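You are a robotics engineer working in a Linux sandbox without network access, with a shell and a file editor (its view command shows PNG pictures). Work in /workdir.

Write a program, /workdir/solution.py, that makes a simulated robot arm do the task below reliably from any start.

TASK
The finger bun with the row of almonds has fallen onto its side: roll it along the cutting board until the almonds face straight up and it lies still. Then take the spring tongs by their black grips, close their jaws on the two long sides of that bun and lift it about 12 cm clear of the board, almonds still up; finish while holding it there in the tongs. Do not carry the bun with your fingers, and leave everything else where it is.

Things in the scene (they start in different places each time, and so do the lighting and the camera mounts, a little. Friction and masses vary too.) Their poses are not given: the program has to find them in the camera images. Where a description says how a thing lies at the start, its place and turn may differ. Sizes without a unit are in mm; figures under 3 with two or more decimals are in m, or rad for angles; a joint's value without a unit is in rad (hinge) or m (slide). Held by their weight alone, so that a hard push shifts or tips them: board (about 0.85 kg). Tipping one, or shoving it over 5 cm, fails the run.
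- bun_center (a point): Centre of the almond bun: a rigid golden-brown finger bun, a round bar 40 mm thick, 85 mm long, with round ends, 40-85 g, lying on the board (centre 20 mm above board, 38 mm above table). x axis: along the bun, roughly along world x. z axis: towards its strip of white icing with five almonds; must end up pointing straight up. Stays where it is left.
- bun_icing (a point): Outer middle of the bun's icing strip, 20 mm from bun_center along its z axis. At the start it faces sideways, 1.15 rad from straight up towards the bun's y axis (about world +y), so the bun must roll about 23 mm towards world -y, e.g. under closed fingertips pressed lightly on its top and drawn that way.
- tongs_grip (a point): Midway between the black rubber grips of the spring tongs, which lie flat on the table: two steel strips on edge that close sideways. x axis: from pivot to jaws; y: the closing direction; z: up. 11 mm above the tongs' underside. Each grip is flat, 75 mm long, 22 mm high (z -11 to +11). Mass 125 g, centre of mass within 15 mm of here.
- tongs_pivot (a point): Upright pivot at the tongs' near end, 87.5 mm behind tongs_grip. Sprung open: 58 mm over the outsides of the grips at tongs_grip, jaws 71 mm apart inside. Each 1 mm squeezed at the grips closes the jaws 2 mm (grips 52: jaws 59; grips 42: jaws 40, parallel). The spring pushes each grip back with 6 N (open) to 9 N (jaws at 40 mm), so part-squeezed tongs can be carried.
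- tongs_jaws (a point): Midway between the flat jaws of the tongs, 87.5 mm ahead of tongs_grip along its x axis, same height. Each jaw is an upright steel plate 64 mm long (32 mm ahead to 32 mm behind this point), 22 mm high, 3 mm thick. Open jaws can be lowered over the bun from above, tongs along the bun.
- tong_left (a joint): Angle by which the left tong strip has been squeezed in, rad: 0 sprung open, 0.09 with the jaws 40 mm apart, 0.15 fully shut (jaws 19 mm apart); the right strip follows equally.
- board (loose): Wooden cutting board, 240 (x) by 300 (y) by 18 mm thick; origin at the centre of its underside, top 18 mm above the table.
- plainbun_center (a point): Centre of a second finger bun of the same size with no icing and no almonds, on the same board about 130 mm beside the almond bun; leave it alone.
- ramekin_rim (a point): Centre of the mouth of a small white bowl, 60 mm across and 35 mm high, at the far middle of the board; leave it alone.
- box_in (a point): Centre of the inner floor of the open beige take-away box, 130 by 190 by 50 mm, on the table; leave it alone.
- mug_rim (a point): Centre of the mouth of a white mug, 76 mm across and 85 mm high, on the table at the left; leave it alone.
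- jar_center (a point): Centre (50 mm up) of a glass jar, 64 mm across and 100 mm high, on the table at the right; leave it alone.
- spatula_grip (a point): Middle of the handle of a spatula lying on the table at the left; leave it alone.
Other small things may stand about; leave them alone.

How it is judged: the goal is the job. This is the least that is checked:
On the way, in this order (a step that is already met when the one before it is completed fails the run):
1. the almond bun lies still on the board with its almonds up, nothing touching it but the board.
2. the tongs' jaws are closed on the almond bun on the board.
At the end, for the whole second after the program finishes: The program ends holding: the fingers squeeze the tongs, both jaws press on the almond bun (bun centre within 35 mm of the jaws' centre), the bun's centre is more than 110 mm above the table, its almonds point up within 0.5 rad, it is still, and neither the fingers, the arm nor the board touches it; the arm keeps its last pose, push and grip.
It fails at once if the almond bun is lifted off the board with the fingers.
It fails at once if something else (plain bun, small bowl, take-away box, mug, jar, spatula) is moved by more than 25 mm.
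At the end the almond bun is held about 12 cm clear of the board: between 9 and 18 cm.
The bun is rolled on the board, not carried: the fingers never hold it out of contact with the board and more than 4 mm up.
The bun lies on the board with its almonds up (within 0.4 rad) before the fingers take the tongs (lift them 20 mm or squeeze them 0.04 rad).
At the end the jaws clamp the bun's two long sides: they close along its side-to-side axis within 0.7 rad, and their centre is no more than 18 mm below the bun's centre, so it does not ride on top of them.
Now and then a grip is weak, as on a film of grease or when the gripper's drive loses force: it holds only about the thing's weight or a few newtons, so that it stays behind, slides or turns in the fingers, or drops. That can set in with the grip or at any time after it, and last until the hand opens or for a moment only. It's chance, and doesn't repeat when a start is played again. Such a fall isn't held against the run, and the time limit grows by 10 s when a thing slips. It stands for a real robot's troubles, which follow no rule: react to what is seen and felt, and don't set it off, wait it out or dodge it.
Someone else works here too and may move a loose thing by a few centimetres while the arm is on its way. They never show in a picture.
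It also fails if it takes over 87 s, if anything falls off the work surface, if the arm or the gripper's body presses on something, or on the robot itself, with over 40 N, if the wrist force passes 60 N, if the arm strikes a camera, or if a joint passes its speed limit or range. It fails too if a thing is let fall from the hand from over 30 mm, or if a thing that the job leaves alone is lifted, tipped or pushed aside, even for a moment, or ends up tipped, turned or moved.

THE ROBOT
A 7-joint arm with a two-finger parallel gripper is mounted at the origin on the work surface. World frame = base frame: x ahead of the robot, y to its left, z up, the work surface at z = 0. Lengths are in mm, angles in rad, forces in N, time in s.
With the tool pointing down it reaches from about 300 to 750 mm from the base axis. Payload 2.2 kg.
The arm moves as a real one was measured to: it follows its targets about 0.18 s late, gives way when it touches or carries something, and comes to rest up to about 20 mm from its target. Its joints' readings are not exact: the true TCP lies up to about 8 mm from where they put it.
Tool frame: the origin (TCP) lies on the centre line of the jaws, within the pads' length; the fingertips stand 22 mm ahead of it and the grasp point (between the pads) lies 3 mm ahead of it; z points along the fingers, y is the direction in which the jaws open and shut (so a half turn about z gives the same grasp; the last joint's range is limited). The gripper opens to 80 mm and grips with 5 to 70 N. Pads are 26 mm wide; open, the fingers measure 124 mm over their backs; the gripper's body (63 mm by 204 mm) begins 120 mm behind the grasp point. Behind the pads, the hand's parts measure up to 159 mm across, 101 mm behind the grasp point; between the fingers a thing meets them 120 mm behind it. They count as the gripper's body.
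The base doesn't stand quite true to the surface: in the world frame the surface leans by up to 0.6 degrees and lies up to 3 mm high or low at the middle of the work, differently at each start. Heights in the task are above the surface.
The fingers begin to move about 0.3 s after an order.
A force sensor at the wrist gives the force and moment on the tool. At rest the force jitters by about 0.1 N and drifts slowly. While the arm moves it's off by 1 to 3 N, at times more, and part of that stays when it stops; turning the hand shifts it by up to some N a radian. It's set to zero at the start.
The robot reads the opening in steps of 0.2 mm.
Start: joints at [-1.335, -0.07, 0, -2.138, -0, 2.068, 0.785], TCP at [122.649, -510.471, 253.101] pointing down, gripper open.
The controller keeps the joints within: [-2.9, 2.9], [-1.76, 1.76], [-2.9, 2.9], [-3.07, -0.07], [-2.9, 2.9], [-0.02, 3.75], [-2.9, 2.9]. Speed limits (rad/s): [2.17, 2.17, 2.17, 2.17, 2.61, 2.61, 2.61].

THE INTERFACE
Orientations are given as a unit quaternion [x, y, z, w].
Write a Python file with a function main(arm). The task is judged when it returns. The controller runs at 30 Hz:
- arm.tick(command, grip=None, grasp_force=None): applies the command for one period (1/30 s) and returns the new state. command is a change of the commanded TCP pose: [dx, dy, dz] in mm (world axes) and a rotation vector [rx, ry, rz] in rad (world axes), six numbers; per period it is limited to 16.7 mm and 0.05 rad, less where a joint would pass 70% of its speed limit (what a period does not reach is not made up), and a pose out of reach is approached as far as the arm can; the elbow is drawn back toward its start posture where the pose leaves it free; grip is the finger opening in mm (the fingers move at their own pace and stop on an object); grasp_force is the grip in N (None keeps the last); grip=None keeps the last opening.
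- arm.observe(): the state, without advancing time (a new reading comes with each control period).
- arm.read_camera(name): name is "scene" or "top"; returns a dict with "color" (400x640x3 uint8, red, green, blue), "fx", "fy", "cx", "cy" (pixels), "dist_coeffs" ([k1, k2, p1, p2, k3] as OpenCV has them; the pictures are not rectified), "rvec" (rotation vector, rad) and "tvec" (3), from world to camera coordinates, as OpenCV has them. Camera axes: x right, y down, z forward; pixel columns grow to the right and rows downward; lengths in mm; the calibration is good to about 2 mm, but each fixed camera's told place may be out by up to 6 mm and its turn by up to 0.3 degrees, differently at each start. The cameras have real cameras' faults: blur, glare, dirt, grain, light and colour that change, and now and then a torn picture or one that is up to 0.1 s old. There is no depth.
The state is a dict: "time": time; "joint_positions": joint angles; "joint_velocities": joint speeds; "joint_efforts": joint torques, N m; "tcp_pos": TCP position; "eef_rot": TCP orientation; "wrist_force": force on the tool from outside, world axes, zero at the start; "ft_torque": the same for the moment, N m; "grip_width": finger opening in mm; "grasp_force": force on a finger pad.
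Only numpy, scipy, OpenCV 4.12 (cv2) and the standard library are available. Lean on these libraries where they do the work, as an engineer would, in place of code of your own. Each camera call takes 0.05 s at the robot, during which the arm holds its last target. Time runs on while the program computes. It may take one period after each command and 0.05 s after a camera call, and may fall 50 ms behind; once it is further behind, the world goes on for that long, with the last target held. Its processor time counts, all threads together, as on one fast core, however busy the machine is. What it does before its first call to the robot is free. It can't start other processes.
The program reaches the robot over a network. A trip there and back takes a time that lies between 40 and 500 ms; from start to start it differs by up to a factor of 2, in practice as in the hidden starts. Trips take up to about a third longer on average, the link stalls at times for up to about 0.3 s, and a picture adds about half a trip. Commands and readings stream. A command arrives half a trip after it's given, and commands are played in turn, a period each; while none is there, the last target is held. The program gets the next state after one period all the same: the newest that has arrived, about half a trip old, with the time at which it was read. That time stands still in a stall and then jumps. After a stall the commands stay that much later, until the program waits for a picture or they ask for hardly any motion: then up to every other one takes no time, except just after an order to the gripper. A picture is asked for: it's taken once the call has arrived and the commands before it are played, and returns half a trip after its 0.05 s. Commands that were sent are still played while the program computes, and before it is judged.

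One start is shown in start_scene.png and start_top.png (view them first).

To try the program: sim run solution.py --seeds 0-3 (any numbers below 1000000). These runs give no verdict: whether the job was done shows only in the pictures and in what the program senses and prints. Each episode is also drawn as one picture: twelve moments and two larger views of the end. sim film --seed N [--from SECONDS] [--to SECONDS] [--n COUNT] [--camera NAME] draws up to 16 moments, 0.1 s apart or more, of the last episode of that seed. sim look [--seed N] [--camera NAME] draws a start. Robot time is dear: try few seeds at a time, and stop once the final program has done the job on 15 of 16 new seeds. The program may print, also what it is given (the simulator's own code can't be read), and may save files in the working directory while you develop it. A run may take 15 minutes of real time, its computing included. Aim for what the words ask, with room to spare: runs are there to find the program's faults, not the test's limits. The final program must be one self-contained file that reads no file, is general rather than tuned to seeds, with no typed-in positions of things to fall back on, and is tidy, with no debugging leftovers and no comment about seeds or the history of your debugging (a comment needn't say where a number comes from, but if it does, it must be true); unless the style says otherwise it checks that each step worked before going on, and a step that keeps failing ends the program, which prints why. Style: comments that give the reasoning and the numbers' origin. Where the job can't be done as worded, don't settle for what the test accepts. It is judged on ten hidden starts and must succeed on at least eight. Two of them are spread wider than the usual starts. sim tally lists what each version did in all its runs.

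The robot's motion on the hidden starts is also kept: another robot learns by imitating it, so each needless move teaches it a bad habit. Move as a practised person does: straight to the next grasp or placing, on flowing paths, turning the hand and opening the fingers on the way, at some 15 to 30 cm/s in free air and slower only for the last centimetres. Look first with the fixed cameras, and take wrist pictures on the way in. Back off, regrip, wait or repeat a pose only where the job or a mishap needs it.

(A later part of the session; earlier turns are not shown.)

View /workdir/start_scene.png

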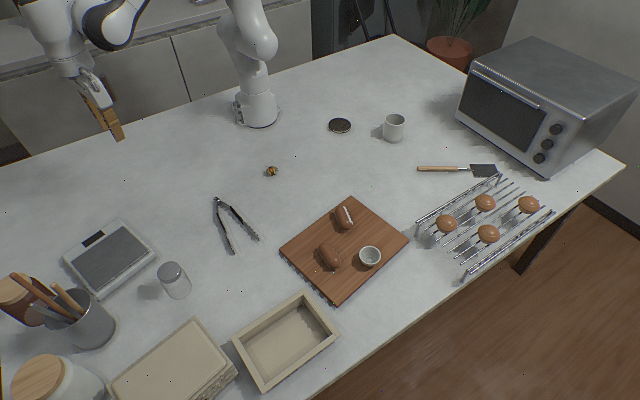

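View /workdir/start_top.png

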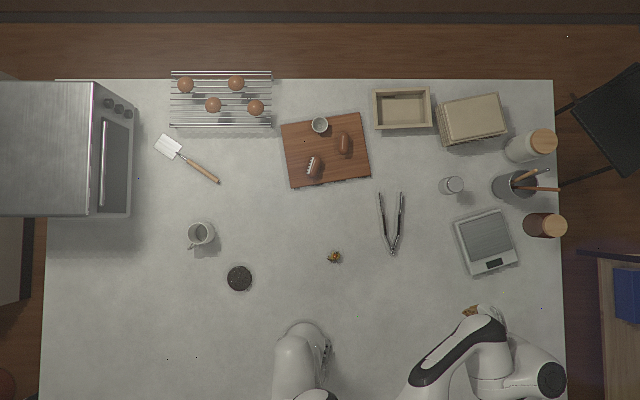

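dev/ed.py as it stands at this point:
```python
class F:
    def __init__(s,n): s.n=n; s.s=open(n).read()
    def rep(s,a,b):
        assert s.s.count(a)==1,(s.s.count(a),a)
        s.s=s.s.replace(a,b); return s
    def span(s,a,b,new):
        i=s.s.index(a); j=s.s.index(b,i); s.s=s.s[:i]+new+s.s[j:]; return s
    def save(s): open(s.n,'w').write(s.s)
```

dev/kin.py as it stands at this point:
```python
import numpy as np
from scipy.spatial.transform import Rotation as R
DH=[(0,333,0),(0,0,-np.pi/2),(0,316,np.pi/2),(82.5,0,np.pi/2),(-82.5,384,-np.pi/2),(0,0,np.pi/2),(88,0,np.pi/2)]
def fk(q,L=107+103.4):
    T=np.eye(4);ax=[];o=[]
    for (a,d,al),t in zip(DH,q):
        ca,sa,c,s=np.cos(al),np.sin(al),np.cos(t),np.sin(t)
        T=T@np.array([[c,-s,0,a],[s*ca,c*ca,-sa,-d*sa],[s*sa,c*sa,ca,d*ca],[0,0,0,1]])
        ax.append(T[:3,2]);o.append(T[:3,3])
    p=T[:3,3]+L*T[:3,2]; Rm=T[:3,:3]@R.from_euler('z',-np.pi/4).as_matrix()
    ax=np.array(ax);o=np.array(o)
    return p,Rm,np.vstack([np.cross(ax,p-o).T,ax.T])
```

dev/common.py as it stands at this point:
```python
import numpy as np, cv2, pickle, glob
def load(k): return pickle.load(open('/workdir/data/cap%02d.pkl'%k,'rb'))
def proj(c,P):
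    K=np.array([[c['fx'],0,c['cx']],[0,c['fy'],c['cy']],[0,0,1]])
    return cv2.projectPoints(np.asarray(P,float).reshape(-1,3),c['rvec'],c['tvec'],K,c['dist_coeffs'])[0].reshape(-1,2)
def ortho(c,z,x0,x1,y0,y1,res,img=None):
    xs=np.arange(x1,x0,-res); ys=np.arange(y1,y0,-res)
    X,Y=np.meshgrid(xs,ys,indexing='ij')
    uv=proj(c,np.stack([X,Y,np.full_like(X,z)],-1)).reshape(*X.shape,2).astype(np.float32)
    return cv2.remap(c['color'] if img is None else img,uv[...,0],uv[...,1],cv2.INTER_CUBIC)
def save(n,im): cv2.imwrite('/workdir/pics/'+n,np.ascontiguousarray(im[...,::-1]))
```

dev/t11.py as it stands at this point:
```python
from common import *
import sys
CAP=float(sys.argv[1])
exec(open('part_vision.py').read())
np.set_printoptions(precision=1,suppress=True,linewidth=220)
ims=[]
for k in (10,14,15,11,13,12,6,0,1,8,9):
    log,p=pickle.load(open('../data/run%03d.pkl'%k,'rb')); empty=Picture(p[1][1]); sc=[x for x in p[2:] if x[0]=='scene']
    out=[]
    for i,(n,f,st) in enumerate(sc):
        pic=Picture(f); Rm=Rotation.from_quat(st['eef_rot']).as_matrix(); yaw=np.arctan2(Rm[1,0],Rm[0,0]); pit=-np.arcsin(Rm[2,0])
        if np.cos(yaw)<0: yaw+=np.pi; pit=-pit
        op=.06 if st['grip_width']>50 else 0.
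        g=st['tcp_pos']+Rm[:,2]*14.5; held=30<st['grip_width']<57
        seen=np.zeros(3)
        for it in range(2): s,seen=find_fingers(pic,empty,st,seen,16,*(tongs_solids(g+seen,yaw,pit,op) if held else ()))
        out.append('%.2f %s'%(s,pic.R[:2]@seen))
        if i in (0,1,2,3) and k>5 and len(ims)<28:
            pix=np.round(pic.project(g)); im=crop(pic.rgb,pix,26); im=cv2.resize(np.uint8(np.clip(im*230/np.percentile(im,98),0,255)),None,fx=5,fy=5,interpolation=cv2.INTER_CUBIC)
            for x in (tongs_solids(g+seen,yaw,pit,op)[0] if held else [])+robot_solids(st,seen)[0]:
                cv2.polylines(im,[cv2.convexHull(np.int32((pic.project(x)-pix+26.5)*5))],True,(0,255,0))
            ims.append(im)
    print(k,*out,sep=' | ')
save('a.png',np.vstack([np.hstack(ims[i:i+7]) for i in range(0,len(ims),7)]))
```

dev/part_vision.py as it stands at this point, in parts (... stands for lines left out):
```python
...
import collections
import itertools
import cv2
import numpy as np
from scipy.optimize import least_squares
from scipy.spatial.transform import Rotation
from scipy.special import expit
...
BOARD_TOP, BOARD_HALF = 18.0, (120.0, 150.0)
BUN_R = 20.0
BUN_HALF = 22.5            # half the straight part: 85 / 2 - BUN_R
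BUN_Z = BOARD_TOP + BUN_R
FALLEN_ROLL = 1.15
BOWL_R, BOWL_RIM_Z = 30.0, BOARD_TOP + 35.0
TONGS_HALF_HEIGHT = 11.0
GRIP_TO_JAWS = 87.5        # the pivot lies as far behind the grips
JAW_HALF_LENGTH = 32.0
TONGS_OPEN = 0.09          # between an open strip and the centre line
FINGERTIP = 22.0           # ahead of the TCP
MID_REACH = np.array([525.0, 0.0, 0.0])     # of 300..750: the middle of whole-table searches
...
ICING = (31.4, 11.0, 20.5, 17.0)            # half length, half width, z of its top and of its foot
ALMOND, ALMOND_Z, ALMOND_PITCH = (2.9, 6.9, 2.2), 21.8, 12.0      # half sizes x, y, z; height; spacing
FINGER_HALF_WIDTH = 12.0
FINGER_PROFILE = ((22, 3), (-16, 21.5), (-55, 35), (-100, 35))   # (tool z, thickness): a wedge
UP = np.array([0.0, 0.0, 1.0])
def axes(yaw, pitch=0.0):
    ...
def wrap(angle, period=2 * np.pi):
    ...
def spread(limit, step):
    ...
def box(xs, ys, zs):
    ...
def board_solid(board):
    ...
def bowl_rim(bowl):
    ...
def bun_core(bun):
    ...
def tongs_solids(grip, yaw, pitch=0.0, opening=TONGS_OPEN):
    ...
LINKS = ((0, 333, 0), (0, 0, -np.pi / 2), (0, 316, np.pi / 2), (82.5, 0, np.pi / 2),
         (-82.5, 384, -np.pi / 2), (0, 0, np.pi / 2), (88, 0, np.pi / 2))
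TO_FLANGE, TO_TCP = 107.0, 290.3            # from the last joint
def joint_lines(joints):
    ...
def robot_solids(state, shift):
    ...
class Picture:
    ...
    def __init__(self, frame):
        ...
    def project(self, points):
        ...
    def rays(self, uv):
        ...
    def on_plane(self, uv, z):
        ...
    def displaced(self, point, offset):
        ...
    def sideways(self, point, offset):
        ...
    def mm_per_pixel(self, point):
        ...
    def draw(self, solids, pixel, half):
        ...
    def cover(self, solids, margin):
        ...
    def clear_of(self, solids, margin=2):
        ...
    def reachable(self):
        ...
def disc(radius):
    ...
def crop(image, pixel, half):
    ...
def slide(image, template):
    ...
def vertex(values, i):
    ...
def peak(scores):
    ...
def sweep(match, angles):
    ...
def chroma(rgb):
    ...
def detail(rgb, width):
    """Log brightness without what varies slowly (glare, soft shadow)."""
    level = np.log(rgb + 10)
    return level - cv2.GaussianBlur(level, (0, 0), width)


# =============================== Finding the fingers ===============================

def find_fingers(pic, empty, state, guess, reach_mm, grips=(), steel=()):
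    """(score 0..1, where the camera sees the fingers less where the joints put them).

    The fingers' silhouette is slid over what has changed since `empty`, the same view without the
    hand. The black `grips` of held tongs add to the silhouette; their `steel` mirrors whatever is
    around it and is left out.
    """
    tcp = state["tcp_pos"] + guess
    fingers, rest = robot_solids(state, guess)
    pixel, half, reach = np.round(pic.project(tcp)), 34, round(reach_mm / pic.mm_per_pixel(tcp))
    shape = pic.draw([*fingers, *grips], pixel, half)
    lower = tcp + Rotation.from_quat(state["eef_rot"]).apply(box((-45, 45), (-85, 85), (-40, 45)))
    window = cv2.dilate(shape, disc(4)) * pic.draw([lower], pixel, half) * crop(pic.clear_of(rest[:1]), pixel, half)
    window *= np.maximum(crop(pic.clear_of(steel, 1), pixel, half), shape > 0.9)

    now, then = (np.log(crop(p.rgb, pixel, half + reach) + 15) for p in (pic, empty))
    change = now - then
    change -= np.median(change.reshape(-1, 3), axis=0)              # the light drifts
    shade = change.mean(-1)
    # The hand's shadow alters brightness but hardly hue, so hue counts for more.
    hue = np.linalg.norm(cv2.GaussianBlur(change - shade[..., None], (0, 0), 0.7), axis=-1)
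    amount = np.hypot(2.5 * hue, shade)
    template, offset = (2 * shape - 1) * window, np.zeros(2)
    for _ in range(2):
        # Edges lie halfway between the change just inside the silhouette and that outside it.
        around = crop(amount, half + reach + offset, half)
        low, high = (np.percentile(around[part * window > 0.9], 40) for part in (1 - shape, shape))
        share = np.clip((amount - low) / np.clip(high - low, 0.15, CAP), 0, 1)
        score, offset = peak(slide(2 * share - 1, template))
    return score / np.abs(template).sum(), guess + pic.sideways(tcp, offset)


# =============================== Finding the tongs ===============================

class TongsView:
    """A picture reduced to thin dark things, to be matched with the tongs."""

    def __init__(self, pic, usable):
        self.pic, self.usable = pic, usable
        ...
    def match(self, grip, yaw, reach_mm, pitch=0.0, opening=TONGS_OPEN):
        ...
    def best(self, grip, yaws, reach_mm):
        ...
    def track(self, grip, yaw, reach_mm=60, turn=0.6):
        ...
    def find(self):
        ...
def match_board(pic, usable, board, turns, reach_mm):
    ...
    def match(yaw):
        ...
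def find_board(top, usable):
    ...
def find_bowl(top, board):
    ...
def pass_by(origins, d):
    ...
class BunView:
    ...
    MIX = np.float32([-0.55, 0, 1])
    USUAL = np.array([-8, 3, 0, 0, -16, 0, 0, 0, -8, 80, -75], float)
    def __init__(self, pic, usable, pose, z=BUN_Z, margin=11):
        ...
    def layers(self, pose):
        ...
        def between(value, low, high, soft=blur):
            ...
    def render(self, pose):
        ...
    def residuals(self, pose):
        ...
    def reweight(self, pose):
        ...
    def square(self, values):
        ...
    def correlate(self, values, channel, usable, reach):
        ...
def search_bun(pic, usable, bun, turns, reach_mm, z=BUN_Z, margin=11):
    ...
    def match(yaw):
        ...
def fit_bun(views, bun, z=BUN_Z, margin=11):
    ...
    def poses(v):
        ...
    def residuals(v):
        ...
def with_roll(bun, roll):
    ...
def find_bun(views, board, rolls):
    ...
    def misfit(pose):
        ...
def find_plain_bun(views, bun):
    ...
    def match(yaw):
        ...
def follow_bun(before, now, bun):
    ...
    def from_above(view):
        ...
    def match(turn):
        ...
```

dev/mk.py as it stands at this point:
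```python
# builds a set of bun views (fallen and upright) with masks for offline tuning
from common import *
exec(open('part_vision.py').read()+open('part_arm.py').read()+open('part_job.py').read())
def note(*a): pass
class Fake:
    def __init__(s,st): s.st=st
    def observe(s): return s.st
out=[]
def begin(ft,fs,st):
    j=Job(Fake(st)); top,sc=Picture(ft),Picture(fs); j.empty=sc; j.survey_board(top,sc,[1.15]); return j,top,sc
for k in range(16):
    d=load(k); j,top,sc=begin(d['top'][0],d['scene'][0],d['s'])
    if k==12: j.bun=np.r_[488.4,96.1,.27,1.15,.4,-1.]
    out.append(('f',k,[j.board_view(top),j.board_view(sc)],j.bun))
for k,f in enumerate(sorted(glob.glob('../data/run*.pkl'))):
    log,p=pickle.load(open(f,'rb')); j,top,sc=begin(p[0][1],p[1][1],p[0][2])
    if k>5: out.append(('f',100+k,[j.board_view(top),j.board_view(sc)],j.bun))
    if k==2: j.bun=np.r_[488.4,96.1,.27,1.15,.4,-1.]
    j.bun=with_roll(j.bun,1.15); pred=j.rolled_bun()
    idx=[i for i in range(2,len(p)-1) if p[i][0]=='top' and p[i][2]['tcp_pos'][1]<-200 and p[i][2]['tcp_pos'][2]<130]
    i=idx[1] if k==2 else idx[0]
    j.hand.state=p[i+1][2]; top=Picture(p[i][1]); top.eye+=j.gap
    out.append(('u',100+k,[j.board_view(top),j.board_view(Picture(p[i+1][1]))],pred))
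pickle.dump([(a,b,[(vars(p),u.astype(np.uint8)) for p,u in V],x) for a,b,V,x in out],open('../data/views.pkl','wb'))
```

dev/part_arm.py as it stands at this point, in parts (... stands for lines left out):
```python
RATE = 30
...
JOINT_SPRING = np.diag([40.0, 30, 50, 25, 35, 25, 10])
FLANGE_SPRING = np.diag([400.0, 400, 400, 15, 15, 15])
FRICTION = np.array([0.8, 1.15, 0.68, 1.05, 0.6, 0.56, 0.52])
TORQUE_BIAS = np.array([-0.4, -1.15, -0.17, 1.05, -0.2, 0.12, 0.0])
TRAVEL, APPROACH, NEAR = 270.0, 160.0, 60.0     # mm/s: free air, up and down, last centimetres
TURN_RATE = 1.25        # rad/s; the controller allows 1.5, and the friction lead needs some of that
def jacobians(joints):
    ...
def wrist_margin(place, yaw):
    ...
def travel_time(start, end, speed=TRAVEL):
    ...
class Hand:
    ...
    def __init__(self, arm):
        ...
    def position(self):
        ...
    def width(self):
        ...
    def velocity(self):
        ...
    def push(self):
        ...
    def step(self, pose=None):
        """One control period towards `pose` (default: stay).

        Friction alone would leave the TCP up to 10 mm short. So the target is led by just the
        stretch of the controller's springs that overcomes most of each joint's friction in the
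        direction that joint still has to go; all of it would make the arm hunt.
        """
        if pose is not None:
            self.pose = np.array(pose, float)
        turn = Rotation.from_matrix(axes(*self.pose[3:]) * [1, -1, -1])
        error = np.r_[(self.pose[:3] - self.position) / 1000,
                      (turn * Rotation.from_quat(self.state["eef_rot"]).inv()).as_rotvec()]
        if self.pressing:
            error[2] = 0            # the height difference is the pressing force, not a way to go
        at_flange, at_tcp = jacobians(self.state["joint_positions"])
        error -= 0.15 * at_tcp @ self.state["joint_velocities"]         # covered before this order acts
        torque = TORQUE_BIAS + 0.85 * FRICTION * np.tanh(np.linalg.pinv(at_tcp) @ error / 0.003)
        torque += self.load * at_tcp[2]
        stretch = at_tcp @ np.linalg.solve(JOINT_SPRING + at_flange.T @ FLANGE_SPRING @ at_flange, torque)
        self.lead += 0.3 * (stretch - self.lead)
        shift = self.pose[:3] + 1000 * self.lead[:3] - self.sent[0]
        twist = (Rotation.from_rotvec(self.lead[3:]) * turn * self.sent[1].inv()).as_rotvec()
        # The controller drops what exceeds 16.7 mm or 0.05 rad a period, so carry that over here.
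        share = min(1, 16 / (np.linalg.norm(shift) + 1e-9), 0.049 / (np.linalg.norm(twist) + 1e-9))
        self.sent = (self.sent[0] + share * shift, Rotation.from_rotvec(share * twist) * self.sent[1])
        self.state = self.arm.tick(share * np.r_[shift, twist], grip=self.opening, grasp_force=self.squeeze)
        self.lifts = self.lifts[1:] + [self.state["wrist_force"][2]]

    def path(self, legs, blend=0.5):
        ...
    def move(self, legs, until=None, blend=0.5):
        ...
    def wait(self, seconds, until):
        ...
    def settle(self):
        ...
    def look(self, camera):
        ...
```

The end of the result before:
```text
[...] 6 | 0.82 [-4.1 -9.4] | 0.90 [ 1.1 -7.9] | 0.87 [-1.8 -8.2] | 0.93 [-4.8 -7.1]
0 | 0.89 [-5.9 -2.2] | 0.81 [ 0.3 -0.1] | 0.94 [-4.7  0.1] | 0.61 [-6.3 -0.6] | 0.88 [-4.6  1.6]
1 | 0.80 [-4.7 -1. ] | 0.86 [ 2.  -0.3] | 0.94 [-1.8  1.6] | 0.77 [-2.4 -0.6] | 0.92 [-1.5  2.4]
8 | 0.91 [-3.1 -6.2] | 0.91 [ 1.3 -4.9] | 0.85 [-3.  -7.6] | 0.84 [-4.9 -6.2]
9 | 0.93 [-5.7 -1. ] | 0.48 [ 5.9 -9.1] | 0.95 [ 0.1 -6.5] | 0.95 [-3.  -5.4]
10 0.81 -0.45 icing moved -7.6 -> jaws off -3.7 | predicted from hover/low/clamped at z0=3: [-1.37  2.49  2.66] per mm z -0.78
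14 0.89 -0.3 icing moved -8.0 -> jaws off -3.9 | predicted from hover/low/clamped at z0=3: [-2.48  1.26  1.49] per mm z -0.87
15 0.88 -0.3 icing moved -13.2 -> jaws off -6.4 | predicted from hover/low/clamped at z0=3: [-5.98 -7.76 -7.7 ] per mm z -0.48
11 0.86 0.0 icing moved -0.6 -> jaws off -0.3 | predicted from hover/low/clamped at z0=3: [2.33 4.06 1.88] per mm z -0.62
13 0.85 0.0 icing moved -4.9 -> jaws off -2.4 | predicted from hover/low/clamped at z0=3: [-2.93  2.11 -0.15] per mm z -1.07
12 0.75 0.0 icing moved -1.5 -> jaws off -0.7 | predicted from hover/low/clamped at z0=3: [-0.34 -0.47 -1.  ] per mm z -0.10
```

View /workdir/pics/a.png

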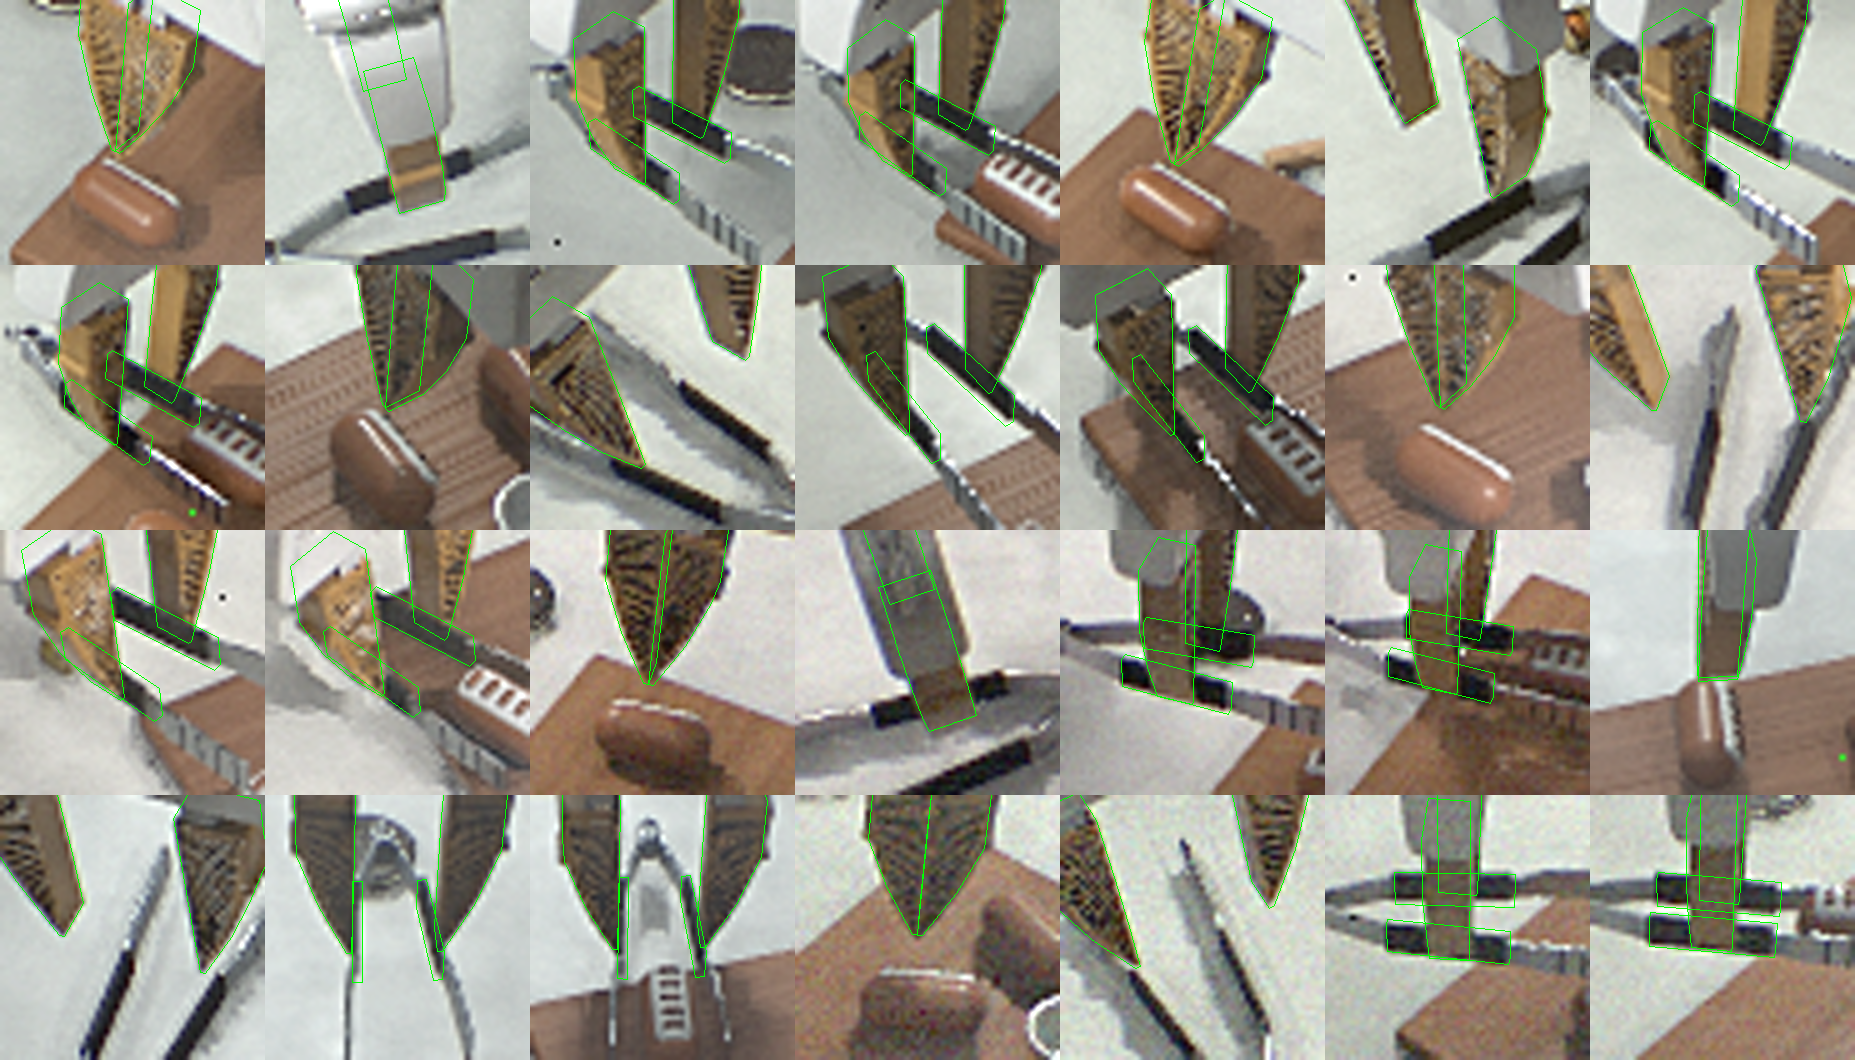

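```bash
cd /workdir/dev; python3 - <<'E'
from ed import F
f=F('part_vision.py')
f.rep("0.15, CAP)","0.15, 0.55)")
f.rep("    amount = np.hypot(2.5 * hue, shade)\n","""    amount = np.hypot(2.5 * hue, shade)
    if not grips:               # then nothing grey counts, such as tongs that were moved meanwhile
        ochre = cv2.GaussianBlur(now[..., 0] - now[..., 2], (0, 0), 0.6)
        amount *= np.clip((ochre - np.median(np.log(pic.rgb[::4, ::4] + 15) @ [1, 0, -1])) / 0.2, 0, 1)
""").save()
E
python3 t11.py 0.5 | cut -c1-60
cat > armsim.py <<'E'
import numpy as np, pickle
from scipy.spatial.transform import Rotation as R
import kin
Kq=np.diag([40,30,50,25,35,25,10.]);Dq=np.diag([4,6,5,5,3,2,1.]);Kx=np.array([400]*3+[15]*3);Dx=np.array([37]*3+[2]*3)
FR=np.array([0.8,1.15,0.68,1.05,0.6,0.56,0.52]);BI=np.array([-0.4,-1.15,-0.17,1.05,-0.2,0.12,0])
class Sim:
    def __init__(s,q,P):
        s.q=q.copy();s.qd=q.copy();s.v=np.zeros(7);s.P=P;s.t=0;s.buf=[];s.out=[];s.qf=q.copy()
        p,Rm,J=kin.fk(q,290.3);s.p=p;s.R=R.from_matrix(Rm);s.out=[s.state()]*P['dout'];s.f=np.zeros(7)
    def state(s):
        p,Rm,J=kin.fk(s.q,290.3)
        return dict(time=s.t,joint_positions=s.q.copy(),joint_velocities=s.v+np.random.randn(7)*.002,tcp_pos=p,eef_rot=R.from_matrix(Rm).as_quat(),wrist_force=np.zeros(3),grip_width=80,grasp_force=0)
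    def observe(s): return s.out[0]
    def tick(s,c,grip=None,grasp_force=None):
        P=s.P; s.buf.append(np.array(c))
        c=s.buf.pop(0) if len(s.buf)>P['din'] else np.zeros(6)
        s.p=s.p+c[:3];s.R=R.from_rotvec(c[3:])*s.R
        pp,Rm,J=kin.fk(s.qd,290.3);Jp=np.linalg.pinv(J)
        s.qd=s.qd+Jp@np.r_[s.p-pp,(s.R*R.from_matrix(Rm).inv()).as_rotvec()]-P['al']*(np.eye(7)-Jp@J)[:,2]*s.qd[2]
        J=kin.fk(s.q,107)[2];J[:3]/=1000
        K=Kq+(J.T*Kx)@J;D=P['ds']*(Dq+(J.T*Dx)@J);M=np.diag([.3,.6,.3,.3,.1,.1,.08])*P['ar']+(J.T*np.array([P['m']]*3+[.02]*3))@J
        n=4;h=1/30/n;A=M+h*D+h*h*K;Ai=np.linalg.inv(A)
        for _ in range(n):
            s.qf+=(s.qd-s.qf)*min(1,h/P['tf'])
            v=Ai@(M@s.v+h*(K@(s.qf-s.q)-P['bi']))-h*Ai@s.f
            for it in range(6):
                for j in range(7):
                    new=min(max(s.f[j]+v[j]/(h*Ai[j,j]),-P['fr'][j]),P['fr'][j]); v-=h*Ai[:,j]*(new-s.f[j]); s.f[j]=new
            s.v=v;s.q=s.q+h*v
        s.t+=1/30;s.out.append(s.state());s.out.pop(0);return s.out[0]
def replay(k,P,tmax=5.3):
    log,pics=pickle.load(open('../data/run%03d.pkl'%k,'rb')); S=Sim(pics[0][2]['joint_positions'],P);E=[];tt=[];pp=[];t0=None
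    ps=[x[2]['time'] for x in pics[2:]]
    for i,(p,c,g,st) in enumerate(log):
        if st['time']>tmax or st['wrist_force'][2]>2.5 and st['tcp_pos'][2]<95: break
        if i and any(log[i-1][3]['time']<t<=st['time'] for t in ps):
            for _ in range(int((st['time']-log[i-1][3]['time'])*30)-1): S.tick(np.zeros(6))
        o=S.tick(c);E.append(np.r_[st['time'],o['tcp_pos']-p[:3],st['tcp_pos']-p[:3],np.linalg.norm(st['joint_velocities'])])
    return np.array(E)
P0=dict(din=2,dout=2,al=.02,ds=1,ar=1,m=4,tf=.04,bi=BI,fr=FR)
if __name__=='__main__':
    from scipy.optimize import least_squares
    np.set_printoptions(precision=2,suppress=True,linewidth=200)
    def mk(x): return dict(P0,ds=x[0],ar=x[1],m=x[2],tf=x[3],al=x[4],bi=BI+np.r_[x[5],x[6],x[5],x[7],0,0,0],fr=FR*np.r_[x[8],x[9],x[8],x[9],1,1,1])
    def f(x):
        o=[]
        for k in (10,13,14,15):
            E=replay(k,mk(x),6.2); o.append(((E[:,1:4]-E[:,4:7])/(1+20*E[:,7:])).ravel())
        return np.concatenate(o)
    o=least_squares(f,[1,1,4,.06,.02,.01,.01,.01,1,1],diff_step=.03,max_nfev=12,loss='soft_l1',x_scale=[.2,.3,1,.02,.005,.1,.1,.1,.1,.1]);print(o.x,np.sqrt((o.fun**2).mean()))
    pickle.dump(mk(o.x),open('../data/P.pkl','wb'))
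    for k in (14,15): print(replay(k,mk(o.x),6.6)[-60::4,:7])
E
OMP_NUM_THREADS=1 python3 armsim.py
```

```text
10 | 0.80 [-3.9 -0.1] | 0.92 [ 1.2 -1.4] | 0.92 [-2.4  5.9] 
14 | 0.92 [-2.3  7.1] | 0.87 [5.4 2.6] | 0.87 [-2.7  9.2] | 
15 | 0.83 [ 3.  -2.2] | 0.96 [ 8.5 -2.7] | 0.94 [ 6.3 -2.8] 
11 | 0.80 [-2.6 -5.3] | 0.97 [ 4.3 -5.3] | 0.88 [ 3.1 -5.1] 
13 | 0.96 [-4.8  0.3] | 0.86 [ 0.4 -6.5] | 0.84 [-2.6 -0.9] 
12 | 0.94 [-3.9  2.1] | 0.94 [ 4.3 -0.7] | 0.83 [-0.9  0.9] 
6 | 0.70 [-4.4 -8.3] | 0.88 [ 2.2 -8.7] | 0.88 [-1.9 -8.3] |
0 | 0.85 [-5.8 -2.4] | 0.91 [ 0.8 -0.8] | 0.94 [-4.8  0.1] |
1 | 0.79 [-4.2 -1.1] | 0.93 [ 3.8 -2.3] | 0.94 [-1.9  1.5] |
8 | 0.92 [-3.5 -7.6] | 0.95 [ 2.  -7.9] | 0.85 [-2.9 -7.8] |
9 | 0.95 [-5.5 -2.2] | 0.85 [ 5.6 -8.3] | 0.95 [ 0.  -6.6] |
[ 0.87  1.93  6.71  0.21  0.05  0.33 -0.07 -0.04  1.79  1.07] 0.5685945535300923
[[   4.22  -53.35  -80.5    21.57  -68.5  -105.62   26.2 ]
 [   4.34  -39.97  -57.11   17.83  -55.63  -84.3    22.87]
 [   4.49  -23.07  -30.16   11.73  -33.5   -48.6    16.62]
 [   4.62  -10.86  -10.71    5.29  -16.67  -19.74    9.82]
 [   4.75   -3.98   -1.53    0.7    -8.05   -2.35    3.43]
 [   4.89   -0.16   -0.53   -1.09   -3.4     2.51   -0.64]
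 [   5.03    1.1    -3.13   -1.79   -0.46   -0.67   -1.39]
 [   5.15    1.41   -5.17   -2.76    0.81   -3.7    -2.38]
 [   5.67    0.32   -1.39   -1.37    0.13   -2.23   -0.56]
 [   5.82    1.16   -2.49    1.14    0.82   -3.1     1.78]
 [   5.95    4.24   -6.8    10.63    3.82   -7.54   10.95]
 [   6.08    6.8   -10.17   20.21    6.43  -10.83   19.47]
 [   6.22    5.91   -9.04   23.04    4.33   -7.92   17.9 ]
 [   6.35    3.67   -5.6    20.68    0.4    -2.68   11.1 ]
 [   6.48    1.16   -2.39   15.86   -1.3    -0.65    6.44]]
[[  3.88 -74.41 -70.93  23.81 -63.45 -57.74  20.87]
 [  4.03 -63.08 -57.97  21.23 -49.95 -43.93  17.44]
 [  4.15 -42.58 -36.59  15.42 -32.7  -23.95  11.78]
 [  4.29 -23.54 -16.81   8.66 -14.1   -3.69   4.85]
 [  4.42 -10.    -5.03   3.09  -4.4    3.46  -0.25]
 [  4.56  -2.37  -1.79  -0.18  -1.7    0.69  -2.41]
 [  4.69  -1.51  -3.55  -1.08  -1.85  -3.47  -2.96]
 [  5.27  -0.8   -0.1   -1.8   -0.84  -0.7   -2.  ]
 [  5.41  -2.51   2.18   1.6   -3.12   0.63   1.09]
 [  5.54  -8.94   7.29  10.21  -9.69   5.7    9.73]
 [  5.68 -15.13  10.69  18.7  -15.9    8.62  17.66]
 [  5.81 -15.97   7.83  22.07 -15.27   5.79  20.4 ]
 [  5.94 -13.     2.34  20.46 -11.41   1.76  19.  ]
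 [  6.08  -8.45  -2.06  16.3   -6.13  -2.89  14.4 ]
 [  6.21  -4.37  -3.4   11.96  -2.72  -5.86   9.72]]
```

```bash
cd /workdir/dev; cat > id4.py <<'E'
import pickle,glob,numpy as np
np.set_printoptions(precision=2,suppress=True,linewidth=200)
for k in (6,8,9,11,13,14,15):
    log,_=pickle.load(open('../data/run%03d.pkl'%k,'rb')); S=[l[3] for l in log]
    Q=np.array([s['joint_positions'] for s in S]);V=np.array([s['joint_velocities'] for s in S]);E=np.array([s['joint_efforts'] for s in S]);Y=np.array([s['tcp_pos'][1] for s in S])
    A=np.gradient(V,axis=0)*30; slow=(abs(A[:,0]+A[:,2])<.1)&(abs(V[:,0]+V[:,2])<.1)&(np.array([s['grasp_force'] for s in S])!=.123)
    o=[]
    for m in (Y>-100,Y<-200):
        for sg in (1,-1):
            i=slow&m&(V[:,0]*sg>.012); o.append(np.median(E[i,0]) if i.sum()>3 else np.nan)
    print(k,'j1 board +,-; tongs +,-',np.array(o))
log,_=pickle.load(open('../data/run015.pkl','rb'))
for p,c,g,s in log[::2]:
    if 4.3<s['time']<6.5: print('%.2f'%s['time'],s['tcp_pos']-p[:3],s['joint_positions'][:3],s['joint_velocities'][[0,2,4]],s['joint_efforts'][[0,2,4]],c[:3])
E
python3 id4.py
```

```text
6 j1 board +,-; tongs +,- [ 0.19   nan   nan -1.37]
8 j1 board +,-; tongs +,- [ 0.39   nan   nan -1.13]
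9 j1 board +,-; tongs +,- [0.37  nan 0.53  nan]
11 j1 board +,-; tongs +,- [ 0.08   nan   nan -1.51]
13 j1 board +,-; tongs +,- [ 0.32   nan   nan -1.3 ]
14 j1 board +,-; tongs +,- [ 0.32   nan   nan -1.06]
15 j1 board +,-; tongs +,- [0.16  nan 0.37  nan]
4.35 [-8.89  0.99  2.36] [-0.36  0.38  0.4 ] [ 0.29 -0.19  0.  ] [-2.05  2.57 -0.36] [-1.25 -0.02  0.49]
4.42 [-4.4   3.46 -0.25] [-0.34  0.4   0.38] [ 0.19 -0.18  0.  ] [-1.59  3.01 -0.13] [-0.67  0.36  0.28]
4.49 [-1.96  2.82 -1.67] [-0.33  0.41  0.37] [ 0.12 -0.15  0.  ] [-1.11  3.52  0.07] [-0.97  0.46  0.34]
4.56 [-1.7   0.69 -2.41] [-0.32  0.41  0.36] [ 0.04 -0.09 -0.  ] [-0.33  3.93  0.43] [0.45 0.49 0.36]
4.62 [-1.78 -1.59 -2.79] [-0.32  0.41  0.36] [ 0.03 -0.07  0.  ] [0.32 4.17 0.8 ] [1.46 0.6  0.03]
4.69 [-1.85 -3.47 -2.96] [-0.32  0.41  0.35] [ 0.04 -0.08  0.  ] [0.74 4.38 1.23] [0.62 0.32 0.06]
4.74 [-1.83 -4.41 -2.95] [-0.32  0.41  0.35] [ 0.06 -0.08  0.02] [0.84 4.37 1.39] [ 0.3   0.06 -0.01]
5.27 [-0.84 -0.7  -2.  ] [-0.28  0.4   0.31] [-0.   -0.01  0.  ] [-0.04  3.29  1.3 ] [-0.5  -0.25 -0.18]
5.35 [-1.37 -0.61 -1.26] [-0.28  0.4   0.31] [-0.   -0.01  0.  ] [0.05 3.41 1.3 ] [ 1.24 -0.3  -0.8 ]
5.41 [-3.12  0.63  1.09] [-0.28  0.41  0.31] [-0.   -0.01  0.  ] [0.07 3.36 1.33] [ 2.6  -0.82 -2.35]
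5.48 [-6.12  2.99  5.13] [-0.28  0.4   0.31] [ 0.03 -0.04  0.04] [0.08 3.12 1.34] [ 2.51 -2.25 -2.74]
5.54 [-9.69  5.7   9.73] [-0.27  0.4   0.31] [ 0.05 -0.08  0.06] [0.05 3.04 1.31] [ 2.25 -2.18 -2.71]
5.54 [-13.08   8.61  14.46] [-0.27  0.4   0.31] [ 0.05 -0.08  0.06] [0.05 3.04 1.31] [ 1.92 -1.67 -2.48]
5.68 [-15.9    8.62  17.66] [-0.26  0.41  0.29] [ 0.1  -0.15  0.  ] [-0.49  2.33  1.19] [ 1.35 -1.17 -2.01]
5.73 [-16.56   7.99  20.03] [-0.26  0.41  0.28] [ 0.11 -0.16 -0.  ] [-0.3   2.75  1.07] [ 0.58 -0.45 -1.36]
5.81 [-15.27   5.79  20.4 ] [-0.25  0.41  0.27] [ 0.06 -0.1   0.  ] [0.13 3.1  1.  ] [ 0.11 -0.02 -0.93]
5.88 [-13.7    3.93  20.08] [-0.25  0.42  0.27] [ 0.07 -0.12 -0.  ] [-0.17  2.41  0.76] [-0.    0.24 -0.84]
5.94 [-11.41   1.76  19.  ] [-0.24  0.43  0.26] [ 0.09 -0.15 -0.  ] [-0.24  2.45  0.69] [-0.05  0.56 -0.81]
6.01 [-8.7  -0.59 16.99] [-0.24  0.44  0.25] [ 0.09 -0.15 -0.  ] [-0.07  2.69  0.74] [-0.05  0.81 -0.8 ]
6.08 [-6.13 -2.89 14.4 ] [-0.23  0.45  0.24] [ 0.08 -0.13 -0.  ] [0.28 3.07 0.9 ] [-1.45  0.46 -1.13]
6.14 [-4.11 -4.7  11.79] [-0.22  0.47  0.23] [ 0.07 -0.11  0.  ] [0.64 3.34 1.02] [-1.05  0.21 -1.01]
6.21 [-2.72 -5.86  9.72] [-0.22  0.48  0.22] [ 0.07 -0.09  0.  ] [0.66 3.4  1.29] [-0.68 -0.02 -0.72]
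6.28 [-1.87 -6.    8.08] [-0.21  0.48  0.22] [ 0.07 -0.07  0.06] [0.56 3.29 1.38] [-0.31 -0.08 -0.82]
6.33 [-1.42 -5.24  8.66] [-0.21  0.49  0.21] [ 0.07 -0.06  0.09] [0.47 3.02 1.33] [ 0.04 -0.13 -1.08]
6.41 [0.54 1.55 5.4 ] [-0.21  0.49  0.21] [ 0.07 -0.05  0.09] [0.27 2.54 1.25] [-0.8  -0.44  0.93]
6.47 [0.69 3.16 5.35] [-0.2   0.49  0.21] [ 0.08 -0.07  0.07] [-0.02  2.31  1.26] [-0.41 -0.35  0.47]
```

```bash
cd /workdir/dev; cat > tune.py <<'E'
import sys,itertools
from armsim import *
src=open('part_vision.py').read()+open('part_arm.py').read()
src=src.replace("error -= 0.15 * at_tcp @ self.state[\"joint_velocities\"]","v=self.state['joint_velocities']; error -= G['pred'] * at_tcp @ v; inv=np.linalg.pinv(at_tcp); nul=v-inv@at_tcp@v")
src=src.replace("0.85 * FRICTION * np.tanh(np.linalg.pinv(at_tcp) @ error / 0.003)","G['f'] * FRICTION * np.tanh(inv @ error / G['e0']+nul*G['nul'])").replace("self.lead += 0.3 *","self.lead += G['sm'] *")
exec(src)
np.set_printoptions(precision=1,suppress=True,linewidth=200)
q0=np.array([-1.335,-0.0706,0,-2.1417,0,2.068,0.785])
def scen(i):
    rng=np.random.default_rng(i); P=dict(P0,tf=.18,ar=1.6,m=6.5,ds=.9,al=.035,din=2+i%2,dout=2,fr=FR*rng.uniform(.9,1.15,7),bi=BI+rng.normal(0,.1,7))
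    h=Hand(Sim(q0,P)); b=np.array([rng.uniform(450,630),rng.uniform(-60,200)]); E=[];T=[]
    def visit(goal,hz,z,speed,back=0):
        h.move([(np.r_[h.pose[:2],max(115,h.pose[2]),h.pose[3:]],160),(np.r_[goal[:2]-[back,0],hz,goal[2],0],270)]); t=h.arm.t;h.settle();T.append(h.arm.t-t)
        for _ in range(10): h.arm.tick(np.zeros(6))
        h.state=h.arm.observe(); g=np.r_[goal[:2]+rng.normal(0,4,2),z,goal[2],0]
        h.move([(g+[0,0,40 if speed>30 else 20,0,0],160 if speed>30 else 100),(g,speed)],blend=.4); e=[h.position-g[:3]]
        for k in range(20):
            h.step(); e.append(h.position-g[:3])
        E.append(np.array(e)[[0,14,20]])
    visit(np.r_[b,-1.2],115,80,25); visit(np.r_[rng.uniform(440,580),rng.uniform(-400,-250),rng.uniform(-1.5,1.5)],115,28,60); visit(np.r_[b-[87,20],0],137,55,60,30)
    return np.array(E),np.mean(T)
C=eval(sys.argv[2])
for c in C[int(sys.argv[1])::4]:
    G=dict(zip(('f','e0','pred','nul','sm'),c)); r=[scen(i) for i in range(5)]; E=np.array([x[0] for x in r])
    print(c,'roll xy',np.sqrt((E[:,0,0,:2]**2).mean(0)),'tongs',np.sqrt((E[:,1,1:]**2).mean((0,1))),'clamp early',np.sqrt((E[:,2,0,:2]**2).mean(0)),'late',np.sqrt((E[:,2,1:]**2).mean((0,1))),'mean',E[:,2,1:].mean((0,1)),'settle %.2f'%np.mean([x[1] for x in r]),flush=True)
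E
export OMP_NUM_THREADS=1; for p in 0 1 2 3; do python3 tune.py $p "list(itertools.product((.85,),(.003,.006),(.15,.3),(0,70),(.3,.7)))" > o$p.txt & done; wait; cat o[0-3].txt | sort
```

```text
(0.85, 0.003, 0.15, 0, 0.3) roll xy [0.7 1.4] tongs [1.  0.9 0.5] clamp early [1.2 0.8] late [1.  0.8 0.6] mean [-0.9 -0.6  0.5] settle 0.49
(0.85, 0.003, 0.15, 0, 0.7) roll xy [0.7 1.3] tongs [1.1 1.  0.6] clamp early [1.4 0.7] late [1.4 0.7 0.7] mean [-1.3 -0.3  0.6] settle 0.49
(0.85, 0.003, 0.15, 70, 0.3) roll xy [0.6 0.4] tongs [1.  0.9 0.5] clamp early [1.1 0.4] late [1.1 0.5 0.6] mean [-1.  -0.3  0.5] settle 0.45
(0.85, 0.003, 0.15, 70, 0.7) roll xy [0.6 0.3] tongs [1.1 1.1 0.6] clamp early [1.3 0.4] late [1.4 0.5 0.7] mean [-1.4 -0.4  0.6] settle 0.42
(0.85, 0.003, 0.3, 0, 0.3) roll xy [0.5 1.7] tongs [2.3 2.  1.6] clamp early [2.7 1. ] late [3.4 0.8 1.7] mean [-3.4 -0.3  1.7] settle 0.44
(0.85, 0.003, 0.3, 0, 0.7) roll xy [0.3 1.5] tongs [1.9 1.5 2.6] clamp early [4. 1.] late [3.5 0.8 2.1] mean [-3.4 -0.5  2.1] settle 0.40
(0.85, 0.003, 0.3, 70, 0.3) roll xy [1.7 0.9] tongs [2.3 1.9 1.6] clamp early [2.7 0.5] late [3.4 0.6 1.8] mean [-3.4 -0.4  1.7] settle 0.35
(0.85, 0.003, 0.3, 70, 0.7) roll xy [0.7 0.7] tongs [1.8 1.5 2.6] clamp early [3.9 0.6] late [3.4 0.6 2.1] mean [-3.3 -0.5  2.1] settle 0.37
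(0.85, 0.006, 0.15, 0, 0.3) roll xy [0.9 1.2] tongs [1.2 1.1 0.7] clamp early [1.2 0.5] late [1.2 0.7 0.8] mean [-1.1 -0.5  0.7] settle 0.49
(0.85, 0.006, 0.15, 0, 0.7) roll xy [0.8 1.2] tongs [1.3 1.2 0.8] clamp early [1.4 0.4] late [1.6 0.6 0.9] mean [-1.5 -0.4  0.9] settle 0.48
(0.85, 0.006, 0.15, 70, 0.3) roll xy [0.7 0.4] tongs [1.3 0.9 0.7] clamp early [1.2 0.3] late [1.3 0.3 0.8] mean [-1.2 -0.2  0.7] settle 0.44
(0.85, 0.006, 0.15, 70, 0.7) roll xy [0.7 0.4] tongs [1.4 1.1 0.8] clamp early [1.4 0.3] late [1.7 0.4 0.9] mean [-1.6 -0.2  0.9] settle 0.41
(0.85, 0.006, 0.3, 0, 0.3) roll xy [0.5 1.6] tongs [2.3 2.1 1.7] clamp early [2.8 0.7] late [3.6 0.8 1.7] mean [-3.6 -0.5  1.7] settle 0.44
(0.85, 0.006, 0.3, 0, 0.7) roll xy [0.2 1.4] tongs [1.9 1.5 2.7] clamp early [3.5 0.8] late [3.8 0.7 2.1] mean [-3.7 -0.5  2. ] settle 0.40
(0.85, 0.006, 0.3, 70, 0.3) roll xy [1.9 0.9] tongs [2.3 2.  1.7] clamp early [2.8 0.5] late [3.7 0.5 1.7] mean [-3.7 -0.3  1.7] settle 0.35
(0.85, 0.006, 0.3, 70, 0.7) roll xy [0.9 0.6] tongs [1.9 1.6 2.6] clamp early [3.5 0.6] late [3.8 0.6 2.1] mean [-3.7 -0.4  2.1] settle 0.36
```

```bash
cd /workdir/dev; python3 - <<'E'
from ed import F
f=F('part_arm.py')
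f.span("        error -= 0.15 *","        torque += self.load","""        inverse, speeds = np.linalg.pinv(at_tcp), self.state["joint_velocities"]
        useful = inverse @ at_tcp @ speeds
        to_go = inverse @ error - 0.13 * useful         # 0.13 s of travel precede this order's effect
        # The rest of the joints' speed is the elbow swinging back, which also sets their friction.
        torque = TORQUE_BIAS + 0.85 * FRICTION * np.tanh(to_go / 0.004 + (speeds - useful) / 0.015)
""").save()
f=F('part_vision.py')
f.span("def find_fingers(","# =============================== Finding the tongs",'''def change_since(empty, pic, pixel, half):
    """How much each pixel differs from the view without the hand: under 0.15 for grain and soft
    shadow, over 0.5 for most of the fingers. Shadow hardly alters hue, so hue counts for more."""
    now, then = (np.log(crop(p.rgb, pixel, half) + 15) for p in (pic, empty))
    change = now - then
    change -= np.median(change.reshape(-1, 3), axis=0)              # the light drifts
    shade = change.mean(-1)
    hue = np.linalg.norm(cv2.GaussianBlur(change - shade[..., None], (0, 0), 0.7), axis=-1)
    return np.hypot(2.5 * hue, shade)


def find_fingers(pic, empty, state, guess, grips=(), steel=()):
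    """(score 0..1, where the camera sees the fingers less where the joints put them).

    The fingers' silhouette is slid over what has changed since `empty`. The black `grips` of held
    tongs add to the silhouette; their `steel` mirrors whatever is around it and is left out.
    """
    tcp = state["tcp_pos"] + guess
    fingers, rest = robot_solids(state, guess)
    pixel, half, reach = np.round(pic.project(tcp)), 34, 7          # 7 pixels: some 18 mm
    shape = pic.draw([*fingers, *grips], pixel, half)
    lower = tcp + Rotation.from_quat(state["eef_rot"]).apply(box((-45, 45), (-85, 85), (-40, 45)))
    window = cv2.dilate(shape, disc(4)) * pic.draw([lower], pixel, half) * crop(pic.clear_of(rest[:1]), pixel, half)
    window *= np.maximum(crop(pic.clear_of(steel, 1), pixel, half), shape > 0.9)
    outside, inside = (part * window > 0.9 for part in (1 - shape, shape))
    if min(outside.sum(), inside.sum()) < 20:
        return 0.0, guess

    amount = change_since(empty, pic, pixel, half + reach)
    if not grips:               # then nothing grey counts, such as tongs that were moved meanwhile
        ochre = np.log(pic.rgb + 15) @ np.float32([1, 0, -1])
        ochre = cv2.GaussianBlur(crop(ochre, pixel, half + reach), (0, 0), 0.6) - np.median(ochre[::4, ::4])
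        amount *= np.clip(ochre / 0.2, 0, 1)
    template, offset = (2 * shape - 1) * window, np.zeros(2)
    for _ in range(2):
        # Edges lie halfway between the change just inside the silhouette and that outside it.
        around = crop(amount, half + reach + offset, half)
        low, high = np.percentile(around[outside], 40), np.percentile(around[inside], 40)
        share = np.clip((amount - low) / np.clip(high - low, 0.15, 0.55), 0, 1)
        score, offset = peak(slide(2 * share - 1, template))
    return score / np.abs(template).sum(), guess + pic.sideways(tcp, offset)


def tongs_presence(pic, empty, usable, grip, yaw, pitches, opening):
    """For each pitch, the share of the held tongs' silhouette that has changed since `empty`."""
    pixel, half = np.round(pic.project(grip)), int(135 / pic.mm_per_pixel(grip))
    share, seen = np.clip((change_since(empty, pic, pixel, half) - 0.1) / 0.35, 0, 1), crop(usable, pixel, half)
    shapes = (seen * pic.draw(sum(tongs_solids(grip, yaw, pitch, opening), []), pixel, half) for pitch in pitches)
    return np.array([(shape * share).sum() / (shape.sum() + 20) for shape in shapes])


''').save()
E
cat > t13.py <<'E'
from common import *
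import sys
exec(open('part_vision.py').read())
np.set_printoptions(precision=2,suppress=True,linewidth=220)
for k in map(int,sys.argv[1:]):
    log,p=pickle.load(open('../data/run%03d.pkl'%k,'rb')); empty=Picture(p[1][1]); sc=[x for x in p[2:] if x[0]=='scene']
    for i,(n,f,st) in enumerate(sc):
        if not(30<st['grip_width']<57 and st['tcp_pos'][2]>100): continue
        pic=Picture(f); Rm=Rotation.from_quat(st['eef_rot']).as_matrix(); yaw=np.arctan2(Rm[1,0],Rm[0,0]); pit=-np.arcsin(Rm[2,0])
        if (np.cos(yaw)<0)!=(k in(3,4)): yaw+=np.pi; pit=-pit
        op=.06 if st['grip_width']>50 else 0.
        g=st['tcp_pos']+Rm[:,2]*14.5; seen=np.zeros(3)
        for it in range(2): s,seen=find_fingers(pic,empty,st,seen,*tongs_solids(g+seen,yaw,pit,op))
        u=pic.clear_of(sum(robot_solids(st,seen),[])); g=g+seen
        print(k,op,'%.2f'%s,tongs_presence(pic,empty,u,g,yaw,pit+np.array([-.9,-.6,-.3,-.15,0,.15,.3,.6,.9]),op),end=' ')
        if op==0:
            jaws=g+87.5*axes(yaw,pit)[:,0]
            near=min(tongs_solids(g,yaw,pit,op)[1][2:],key=lambda x:np.linalg.norm(x.mean(0)-pic.eye)); u*=pic.clear_of([near],1)
            print([np.array([search_bun(pic,u,np.r_[jaws[:2],yaw,r,0,0],np.zeros(1),9,jaws[2]+dz,0)[0] for r in spread(.8,.4)]) for dz in (0,30)],end='')
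        print()
E
python3 t13.py 0 1 2 3 5 6 7 8 9 10 11 12 13 14 15
```

```text
0 0.06 0.94 [0.03 0.13 0.3  0.57 0.78 0.65 0.48 0.39 0.27] 
0 0.0 0.88 [0.01 0.19 0.4  0.56 0.68 0.64 0.53 0.52 0.4 ] [array([0.05, 0.52, 0.87, 0.82, 0.8 ], dtype=float32), array([0.17, 0.45, 0.55, 0.53, 0.37], dtype=float32)]
1 0.06 0.94 [0.07 0.1  0.23 0.53 0.78 0.65 0.44 0.29 0.32] 
1 0.0 0.92 [0.03 0.2  0.41 0.58 0.7  0.61 0.49 0.53 0.39] [array([0.26, 0.79, 0.84, 0.83, 0.59], dtype=float32), array([0.5 , 0.5 , 0.47, 0.38, 0.22], dtype=float32)]
2 0.06 0.90 [0.01 0.13 0.16 0.29 0.45 0.44 0.3  0.19 0.14] 
2 0.0 0.90 [0.02 0.16 0.32 0.43 0.55 0.54 0.46 0.31 0.2 ] [array([0.55, 0.84, 0.74, 0.37, 0.25], dtype=float32), array([0.39, 0.46, 0.36, 0.24, 0.12], dtype=float32)]
3 0.06 0.70 [0.21 0.29 0.41 0.63 0.76 0.63 0.47 0.4  0.34] 
3 0.06 0.70 [0.27 0.31 0.43 0.63 0.76 0.63 0.48 0.38 0.34] 
3 0.06 0.73 [0.25 0.31 0.36 0.58 0.72 0.59 0.42 0.31 0.3 ] 
3 0.0 0.88 [0.26 0.35 0.51 0.61 0.72 0.63 0.52 0.37 0.22] [array([0.41, 0.9 , 0.83, 0.53, 0.28], dtype=float32), array([0.14, 0.26, 0.35, 0.39, 0.26], dtype=float32)]
5 0.06 0.95 [0.16 0.3  0.33 0.59 0.81 0.63 0.44 0.38 0.26] 
5 0.0 0.95 [0.12 0.26 0.5  0.64 0.78 0.71 0.57 0.43 0.38] [array([0.36, 0.8 , 0.78, 0.43, 0.21], dtype=float32), array([0.39, 0.32, 0.23, 0.15, 0.06], dtype=float32)]
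5 0.06 0.95 [0.15 0.29 0.33 0.61 0.82 0.62 0.43 0.37 0.25] 
5 0.0 0.95 [0.12 0.26 0.51 0.65 0.78 0.67 0.53 0.41 0.37] [array([0.23, 0.86, 0.83, 0.78, 0.32], dtype=float32), array([0.49, 0.33, 0.28, 0.15, 0.03], dtype=float32)]
5 0.06 0.94 [0.15 0.3  0.34 0.62 0.82 0.62 0.44 0.4  0.25] 
5 0.0 0.95 [0.11 0.25 0.51 0.66 0.79 0.68 0.54 0.42 0.37] [array([0.16, 0.85, 0.88, 0.88, 0.45], dtype=float32), array([0.53, 0.37, 0.31, 0.15, 0.05], dtype=float32)]
6 0.06 0.88 [0.22 0.24 0.32 0.57 0.74 0.6  0.42 0.31 0.31] 
6 0.0 0.93 [0.16 0.29 0.52 0.67 0.82 0.72 0.59 0.45 0.41] [array([0.33, 0.73, 0.87, 0.94, 0.57], dtype=float32), array([0.46, 0.22, 0.37, 0.37, 0.26], dtype=float32)]
7 0.06 0.92 [0.02 0.13 0.19 0.32 0.44 0.41 0.3  0.14 0.1 ] 
7 0.0 0.90 [0.02 0.19 0.34 0.44 0.55 0.54 0.42 0.29 0.18] [array([0.58, 0.82, 0.68, 0.34, 0.26], dtype=float32), array([0.33, 0.47, 0.39, 0.24, 0.12], dtype=float32)]
8 0.06 0.85 [0.08 0.05 0.21 0.42 0.56 0.46 0.33 0.23 0.19] 
8 0.0 0.85 [0.12 0.12 0.35 0.54 0.65 0.55 0.42 0.33 0.32] [array([0.37, 0.68, 0.82, 0.6 , 0.21], dtype=float32), array([0.25, 0.3 , 0.25, 0.25, 0.14], dtype=float32)]
9 0.06 0.95 [0.15 0.3  0.32 0.59 0.8  0.63 0.44 0.39 0.27] 
9 0.0 0.95 [0.12 0.26 0.49 0.63 0.79 0.7  0.56 0.44 0.37] [array([0.44, 0.71, 0.56, 0.38, 0.37], dtype=float32), array([0.23, 0.37, 0.33, 0.17, 0.05], dtype=float32)]
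10 0.06 0.92 [0.02 0.13 0.18 0.3  0.41 0.41 0.31 0.14 0.1 ] 
10 0.0 0.90 [0.02 0.18 0.34 0.44 0.54 0.53 0.42 0.28 0.18] [array([0.59, 0.86, 0.73, 0.33, 0.27], dtype=float32), array([0.33, 0.47, 0.36, 0.22, 0.11], dtype=float32)]
11 0.06 0.88 [0.02 0.07 0.22 0.48 0.72 0.59 0.37 0.22 0.11] 
11 0.0 0.91 [0.   0.18 0.33 0.48 0.67 0.62 0.47 0.35 0.33] [array([0.34, 0.81, 0.85, 0.85, 0.38], dtype=float32), array([0.46, 0.44, 0.54, 0.4 , 0.25], dtype=float32)]
12 0.06 0.83 [0.01 0.01 0.24 0.4  0.44 0.36 0.27 0.2  0.2 ] 
12 0.0 0.81 [0.16 0.01 0.27 0.48 0.61 0.58 0.49 0.41 0.4 ] [array([0.32, 0.42, 0.84, 0.68, 0.24], dtype=float32), array([0.34, 0.55, 0.64, 0.42, 0.37], dtype=float32)]
13 0.06 0.84 [0.11 0.31 0.36 0.65 0.76 0.52 0.36 0.33 0.23] 
13 0.0 0.81 [0.09 0.26 0.54 0.71 0.83 0.68 0.54 0.36 0.31] [array([0.45, 0.32, 0.42, 0.65, 0.61], dtype=float32), array([0.44, 0.67, 0.65, 0.36, 0.08], dtype=float32)]
14 0.06 0.88 [0.11 0.18 0.21 0.44 0.59 0.44 0.25 0.11 0.19] 
14 0.0 0.90 [0.11 0.27 0.43 0.58 0.7  0.59 0.47 0.36 0.24] [array([0.58, 0.73, 0.89, 0.55, 0.37], dtype=float32), array([0.38, 0.53, 0.47, 0.45, 0.23], dtype=float32)]
15 0.06 0.94 [0.03 0.08 0.33 0.62 0.66 0.47 0.33 0.21 0.19] 
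15 0.0 0.90 [0.01 0.27 0.48 0.68 0.78 0.68 0.57 0.46 0.42] [array([0.29, 0.72, 0.73, 0.59, 0.46], dtype=float32), array([0.21, 0.33, 0.65, 0.62, 0.5 ], dtype=float32)]
```

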